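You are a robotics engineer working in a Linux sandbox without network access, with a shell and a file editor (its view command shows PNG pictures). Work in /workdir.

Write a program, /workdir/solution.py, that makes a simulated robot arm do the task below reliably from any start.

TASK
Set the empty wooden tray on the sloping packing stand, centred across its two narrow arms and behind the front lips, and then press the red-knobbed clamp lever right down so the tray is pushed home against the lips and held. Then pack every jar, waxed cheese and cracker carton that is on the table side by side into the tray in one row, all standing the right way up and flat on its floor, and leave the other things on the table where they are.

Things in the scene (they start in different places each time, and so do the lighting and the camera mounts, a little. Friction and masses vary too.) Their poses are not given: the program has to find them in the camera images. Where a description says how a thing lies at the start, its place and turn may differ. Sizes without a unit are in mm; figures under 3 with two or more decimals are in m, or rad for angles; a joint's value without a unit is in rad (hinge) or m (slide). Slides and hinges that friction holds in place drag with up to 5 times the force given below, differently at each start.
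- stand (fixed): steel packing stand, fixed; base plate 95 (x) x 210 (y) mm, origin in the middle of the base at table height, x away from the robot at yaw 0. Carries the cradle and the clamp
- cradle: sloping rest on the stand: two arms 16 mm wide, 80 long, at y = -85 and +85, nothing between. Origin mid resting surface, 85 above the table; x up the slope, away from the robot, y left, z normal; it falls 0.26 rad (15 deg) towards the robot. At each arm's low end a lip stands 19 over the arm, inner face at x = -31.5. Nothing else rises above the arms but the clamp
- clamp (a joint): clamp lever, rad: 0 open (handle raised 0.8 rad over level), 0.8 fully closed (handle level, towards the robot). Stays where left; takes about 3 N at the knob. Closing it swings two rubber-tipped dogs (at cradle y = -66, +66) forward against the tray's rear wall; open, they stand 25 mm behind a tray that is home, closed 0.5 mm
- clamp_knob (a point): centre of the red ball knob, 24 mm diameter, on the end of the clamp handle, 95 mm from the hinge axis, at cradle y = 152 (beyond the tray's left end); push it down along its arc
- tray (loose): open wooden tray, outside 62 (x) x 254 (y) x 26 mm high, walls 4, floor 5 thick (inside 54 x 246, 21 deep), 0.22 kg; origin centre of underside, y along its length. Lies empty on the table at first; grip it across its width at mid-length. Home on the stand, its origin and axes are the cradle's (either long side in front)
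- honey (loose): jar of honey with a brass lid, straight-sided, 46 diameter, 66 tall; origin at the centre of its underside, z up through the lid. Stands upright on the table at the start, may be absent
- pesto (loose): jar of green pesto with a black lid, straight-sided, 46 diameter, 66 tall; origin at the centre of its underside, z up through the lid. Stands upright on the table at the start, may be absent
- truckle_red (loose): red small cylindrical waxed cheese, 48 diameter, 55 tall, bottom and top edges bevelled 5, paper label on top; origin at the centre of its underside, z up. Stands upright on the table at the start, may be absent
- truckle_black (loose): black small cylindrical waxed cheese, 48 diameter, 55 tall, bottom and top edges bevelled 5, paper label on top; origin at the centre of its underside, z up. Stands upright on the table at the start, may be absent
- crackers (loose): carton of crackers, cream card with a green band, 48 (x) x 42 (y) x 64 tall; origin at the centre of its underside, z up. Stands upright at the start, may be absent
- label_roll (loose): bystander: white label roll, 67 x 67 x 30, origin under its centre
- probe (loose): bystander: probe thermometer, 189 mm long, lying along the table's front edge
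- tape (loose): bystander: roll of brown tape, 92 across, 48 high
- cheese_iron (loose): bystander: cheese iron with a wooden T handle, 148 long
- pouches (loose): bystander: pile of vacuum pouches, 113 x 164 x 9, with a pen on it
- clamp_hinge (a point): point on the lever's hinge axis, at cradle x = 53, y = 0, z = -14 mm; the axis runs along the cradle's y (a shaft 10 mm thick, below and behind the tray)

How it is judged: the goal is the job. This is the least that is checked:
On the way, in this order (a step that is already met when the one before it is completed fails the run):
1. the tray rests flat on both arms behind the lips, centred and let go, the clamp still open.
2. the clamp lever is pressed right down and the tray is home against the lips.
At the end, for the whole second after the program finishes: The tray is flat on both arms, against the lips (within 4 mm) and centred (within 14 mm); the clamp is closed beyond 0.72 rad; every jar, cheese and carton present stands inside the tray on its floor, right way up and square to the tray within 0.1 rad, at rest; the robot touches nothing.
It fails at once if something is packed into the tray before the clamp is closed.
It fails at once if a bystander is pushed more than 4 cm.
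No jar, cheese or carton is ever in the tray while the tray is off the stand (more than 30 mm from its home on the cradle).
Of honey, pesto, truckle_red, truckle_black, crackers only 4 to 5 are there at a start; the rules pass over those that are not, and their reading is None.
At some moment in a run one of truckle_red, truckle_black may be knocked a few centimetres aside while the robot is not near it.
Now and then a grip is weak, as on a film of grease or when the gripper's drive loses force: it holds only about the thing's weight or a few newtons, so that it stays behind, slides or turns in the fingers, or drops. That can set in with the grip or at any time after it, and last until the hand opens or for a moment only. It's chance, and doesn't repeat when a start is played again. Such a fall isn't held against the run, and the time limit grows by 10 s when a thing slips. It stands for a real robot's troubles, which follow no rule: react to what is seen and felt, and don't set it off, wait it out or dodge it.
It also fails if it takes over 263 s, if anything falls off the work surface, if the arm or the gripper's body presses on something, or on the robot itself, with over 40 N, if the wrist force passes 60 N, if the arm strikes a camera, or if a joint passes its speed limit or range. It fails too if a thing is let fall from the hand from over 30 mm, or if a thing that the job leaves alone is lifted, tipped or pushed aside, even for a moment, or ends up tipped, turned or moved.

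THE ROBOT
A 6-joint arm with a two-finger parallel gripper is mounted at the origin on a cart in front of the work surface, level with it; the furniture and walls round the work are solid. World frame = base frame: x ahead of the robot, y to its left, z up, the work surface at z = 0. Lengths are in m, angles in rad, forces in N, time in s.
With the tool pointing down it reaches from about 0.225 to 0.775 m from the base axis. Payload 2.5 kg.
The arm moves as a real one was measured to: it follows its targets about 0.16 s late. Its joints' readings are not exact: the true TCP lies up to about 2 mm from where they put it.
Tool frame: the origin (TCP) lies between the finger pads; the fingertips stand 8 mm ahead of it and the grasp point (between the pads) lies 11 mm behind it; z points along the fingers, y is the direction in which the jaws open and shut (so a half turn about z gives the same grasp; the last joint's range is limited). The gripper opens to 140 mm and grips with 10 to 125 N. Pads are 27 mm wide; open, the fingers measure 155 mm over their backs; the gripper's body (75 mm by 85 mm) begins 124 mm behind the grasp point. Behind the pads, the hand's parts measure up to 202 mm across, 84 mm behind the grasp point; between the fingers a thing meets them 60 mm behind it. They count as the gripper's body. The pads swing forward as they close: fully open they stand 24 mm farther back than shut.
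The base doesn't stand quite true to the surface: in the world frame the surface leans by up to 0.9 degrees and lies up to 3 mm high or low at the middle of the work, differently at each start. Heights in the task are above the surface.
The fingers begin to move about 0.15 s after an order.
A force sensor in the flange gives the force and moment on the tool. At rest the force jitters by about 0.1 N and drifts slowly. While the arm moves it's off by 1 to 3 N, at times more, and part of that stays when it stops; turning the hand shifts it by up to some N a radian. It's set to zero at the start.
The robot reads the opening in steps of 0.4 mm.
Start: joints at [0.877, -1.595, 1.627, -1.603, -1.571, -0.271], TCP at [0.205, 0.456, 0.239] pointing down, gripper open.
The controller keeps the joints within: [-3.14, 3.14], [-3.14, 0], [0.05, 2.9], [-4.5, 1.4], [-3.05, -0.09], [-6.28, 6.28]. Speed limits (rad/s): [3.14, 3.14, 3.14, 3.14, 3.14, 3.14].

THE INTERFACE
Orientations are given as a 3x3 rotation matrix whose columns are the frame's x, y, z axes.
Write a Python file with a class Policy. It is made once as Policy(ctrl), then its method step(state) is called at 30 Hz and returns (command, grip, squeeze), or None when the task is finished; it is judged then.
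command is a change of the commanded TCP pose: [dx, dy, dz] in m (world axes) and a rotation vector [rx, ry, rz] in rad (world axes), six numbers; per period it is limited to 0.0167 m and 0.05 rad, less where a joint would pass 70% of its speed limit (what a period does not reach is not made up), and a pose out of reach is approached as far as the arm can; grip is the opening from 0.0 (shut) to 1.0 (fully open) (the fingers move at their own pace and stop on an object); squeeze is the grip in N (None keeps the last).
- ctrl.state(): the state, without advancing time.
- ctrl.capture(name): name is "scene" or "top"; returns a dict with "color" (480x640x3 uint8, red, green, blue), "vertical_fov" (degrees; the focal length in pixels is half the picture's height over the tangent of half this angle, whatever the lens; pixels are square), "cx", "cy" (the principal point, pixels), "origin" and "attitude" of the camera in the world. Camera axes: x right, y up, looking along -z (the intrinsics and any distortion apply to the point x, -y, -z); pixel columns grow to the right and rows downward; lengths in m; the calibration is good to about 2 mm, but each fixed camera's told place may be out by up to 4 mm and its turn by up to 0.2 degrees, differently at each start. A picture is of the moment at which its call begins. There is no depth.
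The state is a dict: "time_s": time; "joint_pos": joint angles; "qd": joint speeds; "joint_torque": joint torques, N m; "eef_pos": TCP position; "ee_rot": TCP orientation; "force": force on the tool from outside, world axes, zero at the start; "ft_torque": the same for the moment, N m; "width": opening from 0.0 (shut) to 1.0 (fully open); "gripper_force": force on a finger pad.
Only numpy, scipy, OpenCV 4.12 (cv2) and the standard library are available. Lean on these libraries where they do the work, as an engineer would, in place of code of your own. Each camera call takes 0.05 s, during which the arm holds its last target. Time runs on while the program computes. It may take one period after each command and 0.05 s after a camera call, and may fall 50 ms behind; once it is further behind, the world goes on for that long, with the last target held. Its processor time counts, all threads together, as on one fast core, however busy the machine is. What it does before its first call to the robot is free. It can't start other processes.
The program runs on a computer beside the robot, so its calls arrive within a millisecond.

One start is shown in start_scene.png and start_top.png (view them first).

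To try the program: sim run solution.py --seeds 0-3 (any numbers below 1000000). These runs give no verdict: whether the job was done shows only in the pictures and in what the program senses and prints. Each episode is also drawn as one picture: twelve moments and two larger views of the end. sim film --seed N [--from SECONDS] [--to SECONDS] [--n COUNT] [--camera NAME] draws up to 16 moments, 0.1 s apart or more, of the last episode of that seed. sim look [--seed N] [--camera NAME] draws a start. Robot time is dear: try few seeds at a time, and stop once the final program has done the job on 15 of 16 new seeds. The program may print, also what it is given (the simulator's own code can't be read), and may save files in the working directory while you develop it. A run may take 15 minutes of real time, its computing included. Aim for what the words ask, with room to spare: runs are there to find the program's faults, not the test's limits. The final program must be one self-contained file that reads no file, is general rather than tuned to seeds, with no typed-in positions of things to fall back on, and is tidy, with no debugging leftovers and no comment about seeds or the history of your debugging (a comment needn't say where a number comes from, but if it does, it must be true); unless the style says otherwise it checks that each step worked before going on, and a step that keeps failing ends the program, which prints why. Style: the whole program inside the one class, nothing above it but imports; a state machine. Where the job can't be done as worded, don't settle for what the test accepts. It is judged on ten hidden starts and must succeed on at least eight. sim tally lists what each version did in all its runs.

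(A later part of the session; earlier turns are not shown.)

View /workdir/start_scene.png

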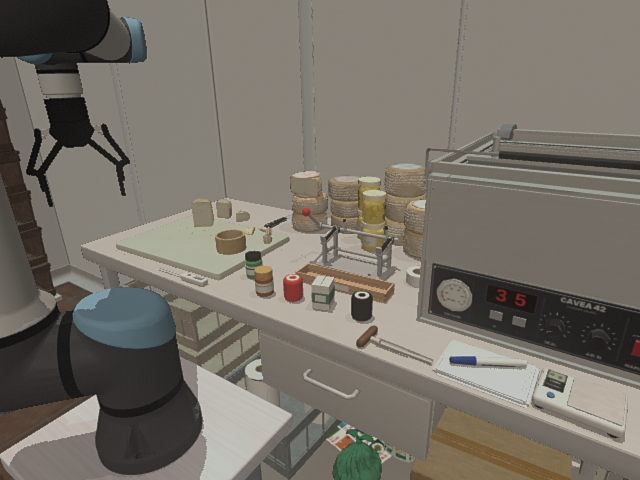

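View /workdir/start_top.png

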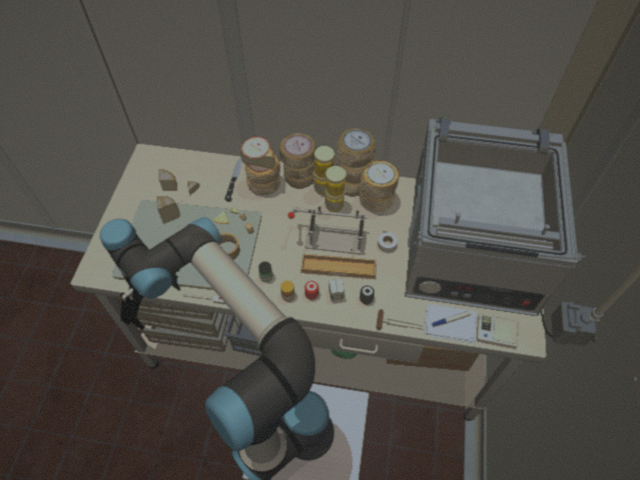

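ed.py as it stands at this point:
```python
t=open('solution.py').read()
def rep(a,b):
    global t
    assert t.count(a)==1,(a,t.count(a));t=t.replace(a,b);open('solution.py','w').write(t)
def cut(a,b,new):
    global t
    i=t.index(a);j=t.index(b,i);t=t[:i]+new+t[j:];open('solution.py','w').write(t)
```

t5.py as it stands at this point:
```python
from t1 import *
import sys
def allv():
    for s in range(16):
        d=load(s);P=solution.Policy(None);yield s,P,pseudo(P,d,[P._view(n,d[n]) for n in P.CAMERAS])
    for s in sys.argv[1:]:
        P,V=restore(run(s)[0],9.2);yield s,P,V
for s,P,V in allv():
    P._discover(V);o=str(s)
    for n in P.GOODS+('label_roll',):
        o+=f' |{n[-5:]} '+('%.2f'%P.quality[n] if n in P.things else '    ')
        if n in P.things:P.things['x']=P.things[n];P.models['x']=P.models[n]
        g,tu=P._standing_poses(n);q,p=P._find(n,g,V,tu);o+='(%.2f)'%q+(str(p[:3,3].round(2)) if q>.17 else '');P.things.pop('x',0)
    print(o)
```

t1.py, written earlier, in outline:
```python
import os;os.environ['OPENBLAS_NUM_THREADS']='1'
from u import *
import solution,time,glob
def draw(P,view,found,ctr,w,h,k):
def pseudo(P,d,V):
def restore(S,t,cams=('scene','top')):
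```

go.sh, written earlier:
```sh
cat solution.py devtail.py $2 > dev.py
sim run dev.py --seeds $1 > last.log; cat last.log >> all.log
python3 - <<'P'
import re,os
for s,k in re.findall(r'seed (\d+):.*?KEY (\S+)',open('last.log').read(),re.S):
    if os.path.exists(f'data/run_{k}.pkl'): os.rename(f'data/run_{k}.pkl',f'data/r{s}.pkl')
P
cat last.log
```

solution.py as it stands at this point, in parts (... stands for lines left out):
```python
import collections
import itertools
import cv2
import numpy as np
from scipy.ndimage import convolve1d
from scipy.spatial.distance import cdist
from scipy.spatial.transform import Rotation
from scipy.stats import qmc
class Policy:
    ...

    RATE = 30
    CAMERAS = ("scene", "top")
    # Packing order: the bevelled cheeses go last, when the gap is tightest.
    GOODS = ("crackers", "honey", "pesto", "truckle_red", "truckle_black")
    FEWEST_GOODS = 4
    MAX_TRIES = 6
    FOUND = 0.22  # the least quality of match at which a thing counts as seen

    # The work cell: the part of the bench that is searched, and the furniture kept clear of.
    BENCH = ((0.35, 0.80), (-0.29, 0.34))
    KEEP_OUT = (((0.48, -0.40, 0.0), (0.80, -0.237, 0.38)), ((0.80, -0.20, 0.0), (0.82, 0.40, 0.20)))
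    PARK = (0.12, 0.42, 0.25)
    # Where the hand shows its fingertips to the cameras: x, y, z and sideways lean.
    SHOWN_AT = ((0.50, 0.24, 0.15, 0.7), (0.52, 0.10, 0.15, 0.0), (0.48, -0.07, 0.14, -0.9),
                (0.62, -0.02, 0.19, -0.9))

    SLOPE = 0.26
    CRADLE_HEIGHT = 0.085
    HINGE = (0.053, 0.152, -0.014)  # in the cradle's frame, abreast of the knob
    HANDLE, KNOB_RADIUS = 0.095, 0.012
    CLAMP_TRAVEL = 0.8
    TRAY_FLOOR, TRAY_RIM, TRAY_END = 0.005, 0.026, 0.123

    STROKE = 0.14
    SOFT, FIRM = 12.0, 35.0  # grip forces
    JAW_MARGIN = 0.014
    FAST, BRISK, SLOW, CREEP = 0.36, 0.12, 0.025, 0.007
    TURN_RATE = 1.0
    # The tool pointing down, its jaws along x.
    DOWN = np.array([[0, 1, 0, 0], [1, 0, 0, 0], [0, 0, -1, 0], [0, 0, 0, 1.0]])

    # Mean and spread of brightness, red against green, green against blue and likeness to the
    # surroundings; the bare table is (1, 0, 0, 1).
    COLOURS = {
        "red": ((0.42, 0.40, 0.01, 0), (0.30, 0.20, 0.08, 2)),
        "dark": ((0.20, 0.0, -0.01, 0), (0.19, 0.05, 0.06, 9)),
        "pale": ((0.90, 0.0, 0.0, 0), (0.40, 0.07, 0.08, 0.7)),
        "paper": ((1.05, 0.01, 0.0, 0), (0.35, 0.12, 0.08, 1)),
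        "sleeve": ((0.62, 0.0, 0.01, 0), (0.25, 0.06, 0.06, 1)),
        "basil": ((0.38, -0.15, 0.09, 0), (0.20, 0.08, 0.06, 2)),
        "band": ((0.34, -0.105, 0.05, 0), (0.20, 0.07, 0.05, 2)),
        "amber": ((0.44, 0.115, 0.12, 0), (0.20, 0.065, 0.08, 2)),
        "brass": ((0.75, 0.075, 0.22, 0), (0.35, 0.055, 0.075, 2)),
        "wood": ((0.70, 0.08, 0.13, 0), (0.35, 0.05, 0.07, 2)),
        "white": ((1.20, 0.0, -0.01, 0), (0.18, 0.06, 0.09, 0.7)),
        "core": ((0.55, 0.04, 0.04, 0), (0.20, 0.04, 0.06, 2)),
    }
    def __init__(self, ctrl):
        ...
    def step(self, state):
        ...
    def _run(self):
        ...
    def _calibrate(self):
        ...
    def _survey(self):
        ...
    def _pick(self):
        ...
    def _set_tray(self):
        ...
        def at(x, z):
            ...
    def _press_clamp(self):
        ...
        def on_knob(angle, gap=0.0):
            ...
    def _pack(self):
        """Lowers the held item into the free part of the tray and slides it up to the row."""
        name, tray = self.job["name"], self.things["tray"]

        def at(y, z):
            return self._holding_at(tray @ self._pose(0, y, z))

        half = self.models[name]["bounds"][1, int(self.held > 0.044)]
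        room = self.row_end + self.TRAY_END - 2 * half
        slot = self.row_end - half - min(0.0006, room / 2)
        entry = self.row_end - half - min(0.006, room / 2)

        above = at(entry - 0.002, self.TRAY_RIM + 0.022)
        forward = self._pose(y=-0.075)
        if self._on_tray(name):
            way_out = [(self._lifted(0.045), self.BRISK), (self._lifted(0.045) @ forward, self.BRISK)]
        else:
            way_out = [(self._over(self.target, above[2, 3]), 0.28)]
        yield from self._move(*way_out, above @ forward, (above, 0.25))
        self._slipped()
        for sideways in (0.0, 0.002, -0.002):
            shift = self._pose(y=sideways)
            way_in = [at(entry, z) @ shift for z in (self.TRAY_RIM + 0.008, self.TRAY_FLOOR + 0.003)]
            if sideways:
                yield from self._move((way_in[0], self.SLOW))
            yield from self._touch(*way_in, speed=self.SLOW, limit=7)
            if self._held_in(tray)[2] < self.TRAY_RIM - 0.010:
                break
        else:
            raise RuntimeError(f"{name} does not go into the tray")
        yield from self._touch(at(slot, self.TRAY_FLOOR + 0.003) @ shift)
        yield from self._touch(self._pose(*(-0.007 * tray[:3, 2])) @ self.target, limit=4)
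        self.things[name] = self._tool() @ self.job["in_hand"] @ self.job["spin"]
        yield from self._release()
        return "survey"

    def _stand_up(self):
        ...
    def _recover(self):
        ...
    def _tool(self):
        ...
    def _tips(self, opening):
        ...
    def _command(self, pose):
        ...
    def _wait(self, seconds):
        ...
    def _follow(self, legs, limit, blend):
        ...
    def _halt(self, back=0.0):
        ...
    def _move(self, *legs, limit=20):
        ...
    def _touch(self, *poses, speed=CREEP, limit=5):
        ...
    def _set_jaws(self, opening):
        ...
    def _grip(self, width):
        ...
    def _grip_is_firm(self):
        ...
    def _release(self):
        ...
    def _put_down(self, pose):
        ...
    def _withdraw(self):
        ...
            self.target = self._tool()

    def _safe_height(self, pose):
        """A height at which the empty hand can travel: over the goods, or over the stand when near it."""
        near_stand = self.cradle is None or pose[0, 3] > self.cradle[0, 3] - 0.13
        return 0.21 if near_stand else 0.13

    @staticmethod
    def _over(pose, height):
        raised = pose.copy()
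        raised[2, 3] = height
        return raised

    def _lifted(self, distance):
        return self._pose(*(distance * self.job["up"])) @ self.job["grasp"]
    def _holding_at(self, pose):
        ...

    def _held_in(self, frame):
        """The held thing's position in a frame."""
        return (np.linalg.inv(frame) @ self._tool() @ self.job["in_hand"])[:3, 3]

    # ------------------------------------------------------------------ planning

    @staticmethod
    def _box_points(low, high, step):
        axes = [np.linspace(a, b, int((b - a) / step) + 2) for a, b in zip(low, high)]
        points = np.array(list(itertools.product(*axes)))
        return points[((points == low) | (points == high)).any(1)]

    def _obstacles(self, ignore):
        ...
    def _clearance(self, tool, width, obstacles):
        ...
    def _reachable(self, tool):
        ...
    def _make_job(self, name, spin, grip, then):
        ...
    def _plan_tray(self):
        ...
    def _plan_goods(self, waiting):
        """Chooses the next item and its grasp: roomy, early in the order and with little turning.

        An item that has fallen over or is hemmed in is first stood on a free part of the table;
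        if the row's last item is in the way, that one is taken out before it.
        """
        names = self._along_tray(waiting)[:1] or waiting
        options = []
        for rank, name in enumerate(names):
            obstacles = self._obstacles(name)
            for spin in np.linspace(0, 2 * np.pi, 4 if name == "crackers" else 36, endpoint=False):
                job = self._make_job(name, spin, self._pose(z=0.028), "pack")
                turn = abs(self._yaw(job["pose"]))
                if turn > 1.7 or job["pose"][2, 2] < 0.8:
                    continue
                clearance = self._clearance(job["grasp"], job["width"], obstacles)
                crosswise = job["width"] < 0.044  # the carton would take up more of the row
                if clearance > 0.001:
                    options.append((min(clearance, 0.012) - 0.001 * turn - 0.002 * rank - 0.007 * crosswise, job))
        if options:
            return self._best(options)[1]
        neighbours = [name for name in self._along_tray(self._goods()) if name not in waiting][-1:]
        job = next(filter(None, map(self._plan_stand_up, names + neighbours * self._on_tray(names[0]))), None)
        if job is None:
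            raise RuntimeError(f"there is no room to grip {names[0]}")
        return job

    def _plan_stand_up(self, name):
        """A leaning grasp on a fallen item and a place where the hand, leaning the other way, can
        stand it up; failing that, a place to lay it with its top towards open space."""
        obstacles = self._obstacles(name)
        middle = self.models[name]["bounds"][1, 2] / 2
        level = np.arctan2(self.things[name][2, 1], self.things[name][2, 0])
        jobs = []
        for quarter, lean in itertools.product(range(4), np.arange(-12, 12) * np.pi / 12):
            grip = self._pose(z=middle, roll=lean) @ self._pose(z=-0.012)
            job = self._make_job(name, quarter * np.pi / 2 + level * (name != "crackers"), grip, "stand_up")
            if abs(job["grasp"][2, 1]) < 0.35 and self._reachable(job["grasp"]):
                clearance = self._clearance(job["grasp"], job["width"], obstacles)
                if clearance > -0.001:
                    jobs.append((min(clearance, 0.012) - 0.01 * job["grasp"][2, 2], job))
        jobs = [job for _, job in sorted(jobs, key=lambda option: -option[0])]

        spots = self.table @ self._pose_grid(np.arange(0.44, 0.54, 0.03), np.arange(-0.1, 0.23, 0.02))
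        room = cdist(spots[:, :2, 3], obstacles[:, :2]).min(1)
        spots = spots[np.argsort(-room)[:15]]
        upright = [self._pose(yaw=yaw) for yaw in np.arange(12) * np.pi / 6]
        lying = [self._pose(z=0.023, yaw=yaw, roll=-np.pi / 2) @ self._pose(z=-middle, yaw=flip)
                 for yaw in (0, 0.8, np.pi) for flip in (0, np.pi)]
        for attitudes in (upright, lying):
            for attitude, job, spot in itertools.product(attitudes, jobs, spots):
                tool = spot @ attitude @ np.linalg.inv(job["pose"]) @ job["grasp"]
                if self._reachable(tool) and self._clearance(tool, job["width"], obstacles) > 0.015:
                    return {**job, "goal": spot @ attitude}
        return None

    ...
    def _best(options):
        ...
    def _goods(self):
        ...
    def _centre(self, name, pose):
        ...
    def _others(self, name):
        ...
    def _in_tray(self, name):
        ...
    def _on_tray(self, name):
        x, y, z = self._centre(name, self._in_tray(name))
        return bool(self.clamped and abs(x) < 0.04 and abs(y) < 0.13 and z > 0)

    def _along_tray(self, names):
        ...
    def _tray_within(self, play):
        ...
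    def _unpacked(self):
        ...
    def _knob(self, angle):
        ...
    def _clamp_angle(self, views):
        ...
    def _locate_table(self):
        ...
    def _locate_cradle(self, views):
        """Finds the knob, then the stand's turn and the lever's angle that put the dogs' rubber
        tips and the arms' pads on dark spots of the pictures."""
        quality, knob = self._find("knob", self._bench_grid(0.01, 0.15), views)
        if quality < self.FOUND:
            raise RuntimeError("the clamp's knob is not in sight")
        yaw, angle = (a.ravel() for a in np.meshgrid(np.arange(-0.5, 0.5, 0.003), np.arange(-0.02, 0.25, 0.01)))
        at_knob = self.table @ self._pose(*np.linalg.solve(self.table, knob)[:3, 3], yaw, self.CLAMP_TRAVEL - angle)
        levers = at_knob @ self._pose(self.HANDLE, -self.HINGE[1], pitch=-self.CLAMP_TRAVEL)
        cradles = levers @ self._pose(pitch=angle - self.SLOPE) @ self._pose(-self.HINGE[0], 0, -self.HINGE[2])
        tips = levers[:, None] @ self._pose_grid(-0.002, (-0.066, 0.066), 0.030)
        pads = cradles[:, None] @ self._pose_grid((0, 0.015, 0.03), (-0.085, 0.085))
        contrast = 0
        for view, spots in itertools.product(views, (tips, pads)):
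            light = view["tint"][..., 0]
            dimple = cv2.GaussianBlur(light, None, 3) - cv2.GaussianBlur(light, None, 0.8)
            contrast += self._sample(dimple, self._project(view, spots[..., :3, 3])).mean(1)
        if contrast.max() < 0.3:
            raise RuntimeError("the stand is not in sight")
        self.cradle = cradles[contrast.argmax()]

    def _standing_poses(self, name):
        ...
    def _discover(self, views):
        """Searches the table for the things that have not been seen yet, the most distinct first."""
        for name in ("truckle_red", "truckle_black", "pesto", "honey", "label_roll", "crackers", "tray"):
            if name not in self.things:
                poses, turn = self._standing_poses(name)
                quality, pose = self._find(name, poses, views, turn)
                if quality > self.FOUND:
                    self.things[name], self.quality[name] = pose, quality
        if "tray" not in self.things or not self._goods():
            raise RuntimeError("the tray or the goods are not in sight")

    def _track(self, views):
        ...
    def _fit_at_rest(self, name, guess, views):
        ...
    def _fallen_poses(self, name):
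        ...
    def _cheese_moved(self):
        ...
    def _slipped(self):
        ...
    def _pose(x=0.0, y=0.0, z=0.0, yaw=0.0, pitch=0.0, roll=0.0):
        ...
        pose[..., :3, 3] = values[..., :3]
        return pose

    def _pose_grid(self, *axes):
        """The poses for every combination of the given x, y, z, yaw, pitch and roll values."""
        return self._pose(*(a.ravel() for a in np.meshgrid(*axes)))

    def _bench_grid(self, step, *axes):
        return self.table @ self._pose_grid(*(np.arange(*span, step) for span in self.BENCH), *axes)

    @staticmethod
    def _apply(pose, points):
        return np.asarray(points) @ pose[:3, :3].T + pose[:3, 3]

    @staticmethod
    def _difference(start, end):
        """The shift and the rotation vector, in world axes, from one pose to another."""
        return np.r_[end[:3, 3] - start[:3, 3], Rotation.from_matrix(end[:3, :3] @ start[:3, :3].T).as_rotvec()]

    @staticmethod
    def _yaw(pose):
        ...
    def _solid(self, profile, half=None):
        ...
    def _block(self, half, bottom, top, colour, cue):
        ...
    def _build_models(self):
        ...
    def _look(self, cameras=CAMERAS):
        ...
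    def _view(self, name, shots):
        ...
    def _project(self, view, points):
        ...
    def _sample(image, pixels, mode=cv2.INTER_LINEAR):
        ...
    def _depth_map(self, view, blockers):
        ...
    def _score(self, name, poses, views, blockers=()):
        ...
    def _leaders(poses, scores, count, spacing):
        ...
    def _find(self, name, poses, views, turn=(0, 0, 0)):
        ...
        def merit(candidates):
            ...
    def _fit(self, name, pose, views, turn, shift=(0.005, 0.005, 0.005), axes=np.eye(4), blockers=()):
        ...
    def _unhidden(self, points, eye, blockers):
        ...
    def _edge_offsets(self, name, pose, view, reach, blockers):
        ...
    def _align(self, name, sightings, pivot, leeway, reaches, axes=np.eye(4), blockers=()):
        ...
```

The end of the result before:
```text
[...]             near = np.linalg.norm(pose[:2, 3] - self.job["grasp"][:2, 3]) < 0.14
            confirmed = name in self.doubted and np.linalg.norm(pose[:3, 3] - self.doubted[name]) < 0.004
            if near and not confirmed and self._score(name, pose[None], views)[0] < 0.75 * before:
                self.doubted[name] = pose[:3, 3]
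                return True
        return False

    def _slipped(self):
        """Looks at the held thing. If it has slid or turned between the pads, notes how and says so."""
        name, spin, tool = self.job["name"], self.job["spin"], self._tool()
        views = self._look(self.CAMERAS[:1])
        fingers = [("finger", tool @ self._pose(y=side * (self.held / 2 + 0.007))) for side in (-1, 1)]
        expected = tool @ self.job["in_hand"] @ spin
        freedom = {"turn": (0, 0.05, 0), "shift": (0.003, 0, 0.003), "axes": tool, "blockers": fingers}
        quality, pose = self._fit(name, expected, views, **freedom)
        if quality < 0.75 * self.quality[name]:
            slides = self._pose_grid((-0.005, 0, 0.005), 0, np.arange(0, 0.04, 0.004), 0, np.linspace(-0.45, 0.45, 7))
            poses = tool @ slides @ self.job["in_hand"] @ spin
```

```bash
cd /workdir; python3 - <<'E'
from ed import *
rep("    CRADLE_HEIGHT = 0.085\n","")
rep("0.005, 0.026, 0.123\n","0.005, 0.026, 0.123\n    CROSSWISE = 0.044  # a narrower grip than this holds the carton with its long side along the row\n")
rep("self.held > 0.044","self.held > self.CROSSWISE")
rep('''        half = self.models[name]["bounds"][1, int(''','''        half = self.models[name]["bounds"][1, int(''')
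rep('''< 0.044  # the carton would take up more of the row''','< self.CROSSWISE')
rep('''        neighbours = [name for name in self._along_tray(self._goods()) if name not in waiting][-1:]
        job = next(filter(None, map(self._plan_stand_up, names + neighbours * self._on_tray(names[0]))), None)''','''        if self._on_tray(names[0]):
            names += [name for name in self._along_tray(self._goods()) if name not in waiting][-1:]
        job = next(filter(None, map(self._plan_stand_up, names)), None)''')
rep("return bool(self.clamped and abs(x) < 0.04 and abs(y) < 0.13 and z > 0)","return self.clamped and abs(x) < 0.04 and abs(y) < 0.13 and z > 0")
cut("    def _bench_grid","    @staticmethod\n    def _apply",'''    def _bench_grid(self, step, *axes):
        """A grid of poses over the part of the bench that the furniture leaves free."""
        poses = self._pose_grid(*(np.arange(*span, step) for span in self.BENCH), *axes)
        for low, high in self.KEEP_OUT:
            poses = poses[((poses[:, :2, 3] < low[:2]) | (poses[:, :2, 3] > high[:2])).any(1)]
        return self.table @ poses

''')
rep("    FAST, BRISK, SLOW, CREEP = 0.36, 0.12, 0.025, 0.007\n    TURN_RATE = 1.0\n","    FAST, BRISK, SLOW, CREEP = 0.36, 0.12, 0.025, 0.007  # m/s\n    TURN_RATE = 1.0  # rad/s\n")
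E
python3 t5.py 20 21 22 23 24 25 26; python3 - <<'E'
from t1 import *
S,L=run(25);P,V=restore(S,88.7);P._track(V);j=P._plan_goods(P._unpacked());print(j['name'],j['then'],j['goal'])
for s in (9,20,21,22,23,24,25,26):
    S,L=run(s);P,V=restore(S,9.2);P._discover(V);P._locate_table();print(s,'knob %.2f tray %.2f'%(P._find('knob',P._bench_grid(.01,.15),V)[0],P.quality['tray']),end=' ')
    for n in P.CAMERAS:
        sg=[]
        for x in [x for x in S if x['state']=='calibrate' and x['name']==n][1:]: P.sensed=x['attrs']['sensed'];sg.append((P._tool(),P._view(n,[x['shot']])))
        print('%.2f'%P._align('fingertips',sg,sg[0][1]['eye'],np.full(6,.001),(1.5,))[1],end=' ')
    print()
E
```

```text
0 |ckers 0.49(0.07) |honey 0.44(0.08) |pesto 0.43(0.06) |e_red 0.54(0.04) |black 0.56(0.11) |_roll 0.44(0.12)
1 |ckers 0.44(0.09) |honey 0.35(0.09) |pesto 0.46(0.05) |e_red 0.61(0.06) |black 0.58(0.09) |_roll 0.37(0.11)
2 |ckers 0.40(0.09) |honey 0.45(0.08) |pesto     (0.06) |e_red 0.61(0.07) |black 0.59(0.10) |_roll 0.61(0.10)
3 |ckers 0.48(0.14) |honey 0.48(0.07) |pesto 0.28(0.06) |e_red 0.62(0.07) |black 0.59(0.11) |_roll 0.46(0.11)
4 |ckers 0.40(0.14) |honey 0.43(0.06) |pesto 0.42(0.05) |e_red 0.49(0.07) |black 0.45(0.09) |_roll 0.33(0.08)
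5 |ckers 0.39(0.10) |honey 0.31(0.08) |pesto 0.40(0.06) |e_red 0.53(0.05) |black 0.54(0.10) |_roll 0.32(0.11)
6 |ckers 0.52(0.17)[ 0.68 -0.16 -0.01] |honey 0.49(0.10) |pesto     (0.05) |e_red 0.56(0.08) |black 0.53(0.09) |_roll 0.35(0.07)
7 |ckers 0.45(0.18)[0.46 0.05 0.01] |honey 0.48(0.10) |pesto 0.34(0.07) |e_red 0.52(0.09) |black 0.57(0.12) |_roll 0.39(0.10)
8 |ckers 0.43(0.21)[ 0.69 -0.15 -0.01] |honey     (0.08) |pesto 0.41(0.05) |e_red 0.54(0.08) |black 0.53(0.10) |_roll 0.45(0.08)
9 |ckers 0.40(0.11) |honey 0.40(0.06) |pesto 0.43(0.05) |e_red 0.56(0.09) |black 0.54(0.12) |_roll 0.33(0.11)
10 |ckers 0.46(0.12) |honey 0.49(0.08) |pesto     (0.04) |e_red 0.55(0.04) |black 0.38(0.11) |_roll 0.68(0.11)
11 |ckers     (0.16) |honey 0.46(0.10) |pesto 0.44(0.10) |e_red 0.46(0.07) |black 0.57(0.10) |_roll 0.32(0.10)
12 |ckers 0.44(0.09) |honey 0.42(0.08) |pesto     (0.05) |e_red 0.59(0.06) |black 0.53(0.08) |_roll 0.38(0.08)
13 |ckers 0.46(0.14) |honey 0.52(0.06) |pesto 0.47(0.05) |e_red 0.61(0.05) |black 0.57(0.11) |_roll 0.31(0.10)
14 |ckers 0.46(0.08) |honey     (0.07) |pesto 0.39(0.05) |e_red 0.56(0.07) |black 0.50(0.09) |_roll 0.39(0.10)
15 |ckers 0.40(0.11) |honey 0.48(0.06) |pesto 0.45(0.17)[ 0.48 -0.15  0.01] |e_red 0.54(0.12) |black 0.52(0.10) |_roll 0.38(0.08)
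20 |ckers 0.40(0.14) |honey 0.36(0.12) |pesto 0.31(0.04) |e_red 0.62(0.05) |black 0.59(0.12) |_roll 0.47(0.13)
21 |ckers 0.45(0.09) |honey 0.44(0.07) |pesto 0.42(0.05) |e_red 0.49(0.07) |black 0.56(0.08) |_roll 0.26(0.11)
22 |ckers 0.46(0.14) |honey 0.31(0.08) |pesto 0.43(0.06) |e_red 0.47(0.05) |black 0.47(0.09) |_roll 0.40(0.09)
23 |ckers 0.39(0.17)[ 0.46  0.02 -0.  ] |honey 0.49(0.07) |pesto 0.47(0.03) |e_red     (0.06) |black 0.59(0.12) |_roll 0.56(0.09)
24 |ckers     (0.08) |honey 0.41(0.06) |pesto 0.42(0.09) |e_red 0.54(0.08) |black 0.54(0.12) |_roll     (0.22)[ 0.63 -0.19 -0.  ]
25 |ckers 0.36(0.23)[ 0.55 -0.12 -0.01] |honey 0.48(0.07) |pesto 0.35(0.09) |e_red 0.54(0.07) |black 0.42(0.15) |_roll 0.32(0.20)[ 0.55 -0.14 -0.01]
26 |ckers     (0.09) |honey 0.47(0.06) |pesto 0.47(0.04) |e_red 0.65(0.05) |black 0.58(0.11) |_roll 0.37(0.11)
88.8 s, survey: searched for honey, found 248 mm away
Traceback (most recent call last):
  File "<stdin>", line 2, in <module>
  File "/workdir/solution.py", line 499, in _plan_goods
    raise RuntimeError(f"there is no room to grip {names[0]}")
RuntimeError: there is no room to grip honey
```

```bash
cd /workdir; python3 - <<'E'
from ed import *
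rep("    FOUND = 0.22  # the least quality of match at which a thing counts as seen\n",'''    # The loose things, the most distinct first, and the least match at which each counts as seen.
    FOUND = {"truckle_red": 0.24, "truckle_black": 0.24, "pesto": 0.2, "honey": 0.2, "crackers": 0.27,
             "label_roll": 0.15, "tray": 0.2}
''')
rep('''yet, the most distinct first."""
        for name in ("truckle_red", "truckle_black", "pesto", "honey", "label_roll", "crackers", "tray"):''','''yet."""
        for name, least in self.FOUND.items():''')
rep("if quality > self.FOUND:","if quality > least:");rep("if quality < self.FOUND:","if quality < 0.2:")
rep('''        for quarter, lean in itertools.product(range(4), np.arange(-12, 12) * np.pi / 12):
            grip = self._pose(z=middle, roll=lean) @ self._pose(z=-0.012)''','''        for quarter, lean, depth in itertools.product(range(4), np.arange(-12, 12) * np.pi / 12, (0.012, 0.005)):
            grip = self._pose(z=middle, roll=lean) @ self._pose(z=-depth)''')
rep('''if clearance > -0.001:
                    jobs.append((min(clearance, 0.012) - 0.01''','''if clearance > 0:
                    jobs.append((min(clearance, 0.012) + depth / 2 - 0.01''')
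E
python3 - <<'E'
from t1 import *
S,L=run(25);P,V=restore(S,88.7);P._track(V);j=P._plan_goods(P._unpacked());print(j['name'],j['then'],j['goal'])
for s in (9,20,21,22,23,24,25,26):
    S,L=run(s);P,V=restore(S,9.2);P._discover(V);P._locate_table();print(s,len(P.things),'knob %.2f tray %.2f'%(P._find('knob',P._bench_grid(.01,.15),V)[0],P.quality['tray']),end=' ')
    for n in P.CAMERAS:
        sg=[]
        for x in [x for x in S if x['state']=='calibrate' and x['name']==n][1:]: P.sensed=x['attrs']['sensed'];sg.append((P._tool(),P._view(n,[x['shot']])))
        print('%.2f'%P._align('fingertips',sg,sg[0][1]['eye'],np.full(6,.001),(1.5,))[1],end=' ')
    print()
E
time sim run solution.py --seeds 100-107 | tee f1.log
```

```text
88.8 s, survey: searched for honey, found 248 mm away
crackers stand_up [[ 1.     0.     0.004  0.44 ]
 [ 0.     1.    -0.004 -0.06 ]
 [-0.004  0.004  1.     0.   ]
 [ 0.     0.     0.     1.   ]]
9 7 knob 0.65 tray 0.61 0.83 0.69 
20 7 knob 0.53 tray 0.71 0.85 0.75 
21 7 knob 0.58 tray 0.61 0.84 0.72 
22 7 knob 0.52 tray 0.47 0.81 0.74 
23 6 knob 0.60 tray 0.60 0.86 0.86 
24 6 knob 0.55 tray 0.51 0.67 0.70 
25 7 knob 0.58 tray 0.68 0.85 0.68 
26 6 knob 0.59 tray 0.67 0.75 0.89 
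seed 100: ran (103.32 s, 10.56 s of it while the program computed)
  peaks (forces smoothed over 0.04 s; joint_speed as a share of its limit): {'wrist_N': 15.73, 'joint_speed': 0.53}
  printed:
    72.3 s, survey: searched for pesto, found 0 mm away
    88.6 s, survey: pesto is not in sight
    90.2 s, survey: pesto is not in sight
    91.8 s, survey: pesto is not in sight
    94.7 s, survey: pesto is not in sight
    96.2 s, survey: pesto is not in sight
    98.0 s, survey: pesto is not in sight
    101.0 s, survey: pesto is not in sight
    Giving up: survey (pesto is not in sight) keeps failing.
seed 101: ran (108.9 s, 5.98 s of it while the program computed)
  peaks (forces smoothed over 0.04 s; joint_speed as a share of its limit): {'wrist_N': 16.4, 'joint_speed': 0.56}
  printed:
    29.3 s, survey: searched for truckle_red, found 41 mm away
    72.7 s, survey: searched for pesto, found 0 mm away
    89.2 s, survey: searched for pesto, found 1 mm away
    106.0 s, survey: searched for pesto, found 0 mm away
    Done: the tray is clamped and holds crackers, pesto, truckle_red, truckle_black
seed 102: ran (121.83 s, 3.7 s of it while the program computed)
  peaks (forces smoothed over 0.04 s; joint_speed as a share of its limit): {'wrist_N': 22.04, 'joint_speed': 0.56}
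  printed:
    30.4 s, survey: searched for truckle_black, found 33 mm away
    Done: the tray is clamped and holds crackers, honey, pesto, truckle_red, truckle_black
seed 103: ran (123.57 s, 5.41 s of it while the program computed)
  peaks (forces smoothed over 0.04 s; joint_speed as a share of its limit): {'wrist_N': 16.85, 'joint_speed': 0.52}
  printed:
    29.3 s, survey: searched for truckle_black, found 43 mm away
    103.9 s, survey: searched for pesto, found 0 mm away
    120.9 s, survey: searched for pesto, found 0 mm away
    Done: the tray is clamped and holds crackers, honey, pesto, truckle_red, truckle_black
seed 104: ran (121.96 s, 3.82 s of it while the program computed)
  peaks (forces smoothed over 0.04 s; joint_speed as a share of its limit): {'wrist_N': 21.6, 'joint_speed': 0.54}
  printed:
    29.5 s, survey: searched for truckle_red, found 51 mm away
    Done: the tray is clamped and holds crackers, honey, pesto, truckle_red, truckle_black
seed 105: ran (109.57 s, 7.02 s of it while the program computed)
  peaks (forces smoothed over 0.04 s; joint_speed as a share of its limit): {'wrist_N': 14.46, 'joint_speed': 0.53}
  printed:
    30.2 s, survey: searched for truckle_red, found 51 mm away
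    73.8 s, survey: searched for pesto, found 0 mm away
    90.0 s, survey: searched for pesto, found 1 mm away
    106.7 s, survey: searched for pesto, found 0 mm away
    Done: the tray is clamped and holds crackers, pesto, truckle_red, truckle_black
seed 106: ran (105.0 s, 3.12 s of it while the program computed)
  peaks (forces smoothed over 0.04 s; joint_speed as a share of its limit): {'wrist_N': 15.52, 'joint_speed': 0.57}
  printed:
    56.4 s, survey: searched for truckle_red, found 33 mm away
    Done: the tray is clamped and holds crackers, honey, pesto, truckle_red
seed 107: ran (124.27 s, 4.84 s of it while the program computed)
  peaks (forces smoothed over 0.04 s; joint_speed as a share of its limit): {'wrist_N': 15.35, 'joint_speed': 0.6}
  printed:
    58.0 s, survey: searched for truckle_red, found 37 mm away
    121.5 s, survey: searched for pesto, found 0 mm away
    Done: the tray is clamped and holds crackers, honey, pesto, truckle_red, truckle_black
seed 100 drawn, picture: /workdir/pics/film_46_100.png
seed 101 drawn, picture: /workdir/pics/film_46_101.png
seed 102 drawn, picture: /workdir/pics/film_46_102.png
seed 103 drawn, picture: /workdir/pics/film_46_103.png
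seed 104 drawn, picture: /workdir/pics/film_46_104.png
seed 105 drawn, picture: /workdir/pics/film_46_105.png
seed 106 drawn, picture: /workdir/pics/film_46_106.png
seed 107 drawn, picture: /workdir/pics/film_46_107.png
8 run

real	15m59.086s
user	0m0.047s
sys	0m0.022s
```

```bash
cd /workdir; bash go.sh 100 | grep -v "    hand  \|  put " | tail -22
cat > t8.py <<'E'
from t1 import *
T=[]
for s,t in((100,72.3),(100,88.5),(22,999),(21,999),(9,999),(20,999),(23,999),(24,999)):
    S,L=run(s);P,V=restore(S,9.2);P._discover(V);q0=P.quality
    P,V=restore(S,t);o=str(s)
    for n in P._along_tray(P._goods()):
        q,p=P._fit_at_rest(n,P.things[n],V);P.things[n]=p;o+=' | %s %.2f/%.2f=%.2f c%.2f x%.1f'%(n[-5:],q,q0[n],q/q0[n],P._score(n,p[None],V,P._others(n))[0],P._in_tray(n)[0,3]*1e3)
    print(o)
    if len(T)<8:
      for v in V:
        p=P.things['pesto'];c=P._centre('pesto',p);im=draw(P,v,{},c,48,48,10);uv=P._project(v,c).astype(int)-24
        pts,a,off,w=P._edge_offsets('pesto',p,v,1.5,P._others('pesto'))
        for q,oo,ww in zip((P._project(v,pts)-uv+.5)*10,off,w):cv2.circle(im,(int(q[0]),int(q[1])),2,(255,0,0) if ww<.2 else (255,255,0) if abs(oo)>.6 else (0,255,255),-1)
        T.append(im)
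save('g.png',np.vstack([np.hstack(T[:4]),np.hstack(T[4:])]))
E
python3 t8.py
```

View /workdir/g.png

```text
    KEY -0.23853
      .9.5 tray [-123.8    7.7  -54.2] r[ 0.7 26.   5.2] free [-123.7    7.9  -54.6] r[ 0.5 26.7  5.2] clamp 0.055
      .9.5 pick tray set_tray [576.1  93.1  -0.5] yaw -0.04 w 0.062 clr 0.026
      .25.9 cradle touch [1.1 0.  0.8] r[ 0. -0. -0.] [682.   75.5  84.2]
      .28.9 tray [ 0.5 -0.  -0.2] r[-0.   0.  -0.1] free [ 1.4  0.6 -1.2] r[-0.2 -0.2 -0.1] clamp 0.070
      .40.3 tray [ 0.4  0.  -0.2] r[-0.   0.  -0.1] free [ 1.2  0.6 -1.1] r[-0.3 -0.1 -0.2] clamp 0.805
      .40.3 pick crackers pack [471.7 -43.7  -0. ] yaw -1.33 w 0.048 clr 0.032
      .56.9    in crackers [-2.7 99.3 -0.2] tilt [ 0. -0.] q 0.37/0.41
      .56.9 pick pesto pack [462.8  57.5   0.2] yaw 0.01 w 0.046 clr 0.082
    72.4 s, survey: searched for pesto, found 0 mm away
      .72.4    in pesto [-5.6 53.2 -0.1] tilt [-0. -0.] q 0.23/0.41
      .72.4 pick truckle_red pack [485.8 176.7   0.2] yaw 0.02 w 0.048 clr 0.096
    88.7 s, survey: pesto is not in sight
    90.7 s, survey: pesto is not in sight
    92.7 s, survey: pesto is not in sight
    96.0 s, survey: pesto is not in sight
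    97.6 s, survey: pesto is not in sight
    99.2 s, survey: pesto is not in sight
    102.1 s, survey: pesto is not in sight
    Giving up: survey (pesto is not in sight) keeps failing.
seed 100 drawn, picture: /workdir/pics/film_47_100.png
1 run
100 | ckers 0.33/0.41=0.81 c0.64 x-2.8 | pesto 0.22/0.41=0.53 c0.61 x-5.5
100 | ckers 0.33/0.41=0.81 c0.63 x-2.9 | pesto 0.18/0.41=0.43 c0.59 x-5.6 | e_red 0.47/0.53=0.88 c0.68 x-4.1
22 | honey 0.28/0.31=0.92 c0.54 x-6.1 | e_red 0.41/0.47=0.87 c0.59 x-4.5 | black 0.41/0.47=0.87 c0.54 x-4.2 | pesto 0.33/0.43=0.75 c0.65 x-7.4 | ckers 0.38/0.46=0.84 c0.62 x-4.4
21 | honey 0.38/0.44=0.86 c0.64 x-5.6 | pesto 0.29/0.42=0.70 c0.68 x-6.0 | e_red 0.48/0.49=0.99 c0.68 x-4.2 | black 0.42/0.56=0.75 c0.60 x-4.2 | ckers 0.38/0.46=0.82 c0.64 x-2.0
9 | ckers 0.34/0.41=0.82 c0.61 x-2.7 | honey 0.37/0.46=0.80 c0.68 x-5.2 | pesto 0.36/0.43=0.84 c0.70 x-6.2 | e_red 0.51/0.55=0.92 c0.70 x-3.8 | black 0.45/0.54=0.83 c0.59 x-3.9
20 | ckers 0.41/0.41=1.00 c0.69 x-2.9 | honey 0.36/0.36=1.00 c0.60 x-4.7 | pesto 0.28/0.31=0.91 c0.60 x-3.2 | e_red 0.52/0.62=0.84 c0.68 x-3.8 | black 0.44/0.59=0.75 c0.64 x-3.4
23 | ckers 0.41/0.40=1.03 c0.66 x-2.2 | pesto 0.33/0.47=0.69 c0.67 x-5.4 | black 0.47/0.59=0.80 c0.63 x-4.0 | honey 0.49/0.49=1.00 c0.71 x-5.7
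24 | honey 0.36/0.41=0.86 c0.64 x-5.8 | e_red 0.46/0.54=0.84 c0.67 x-4.7 | black 0.41/0.54=0.77 c0.60 x-4.5 | pesto 0.23/0.42=0.55 c0.63 x-6.9
```

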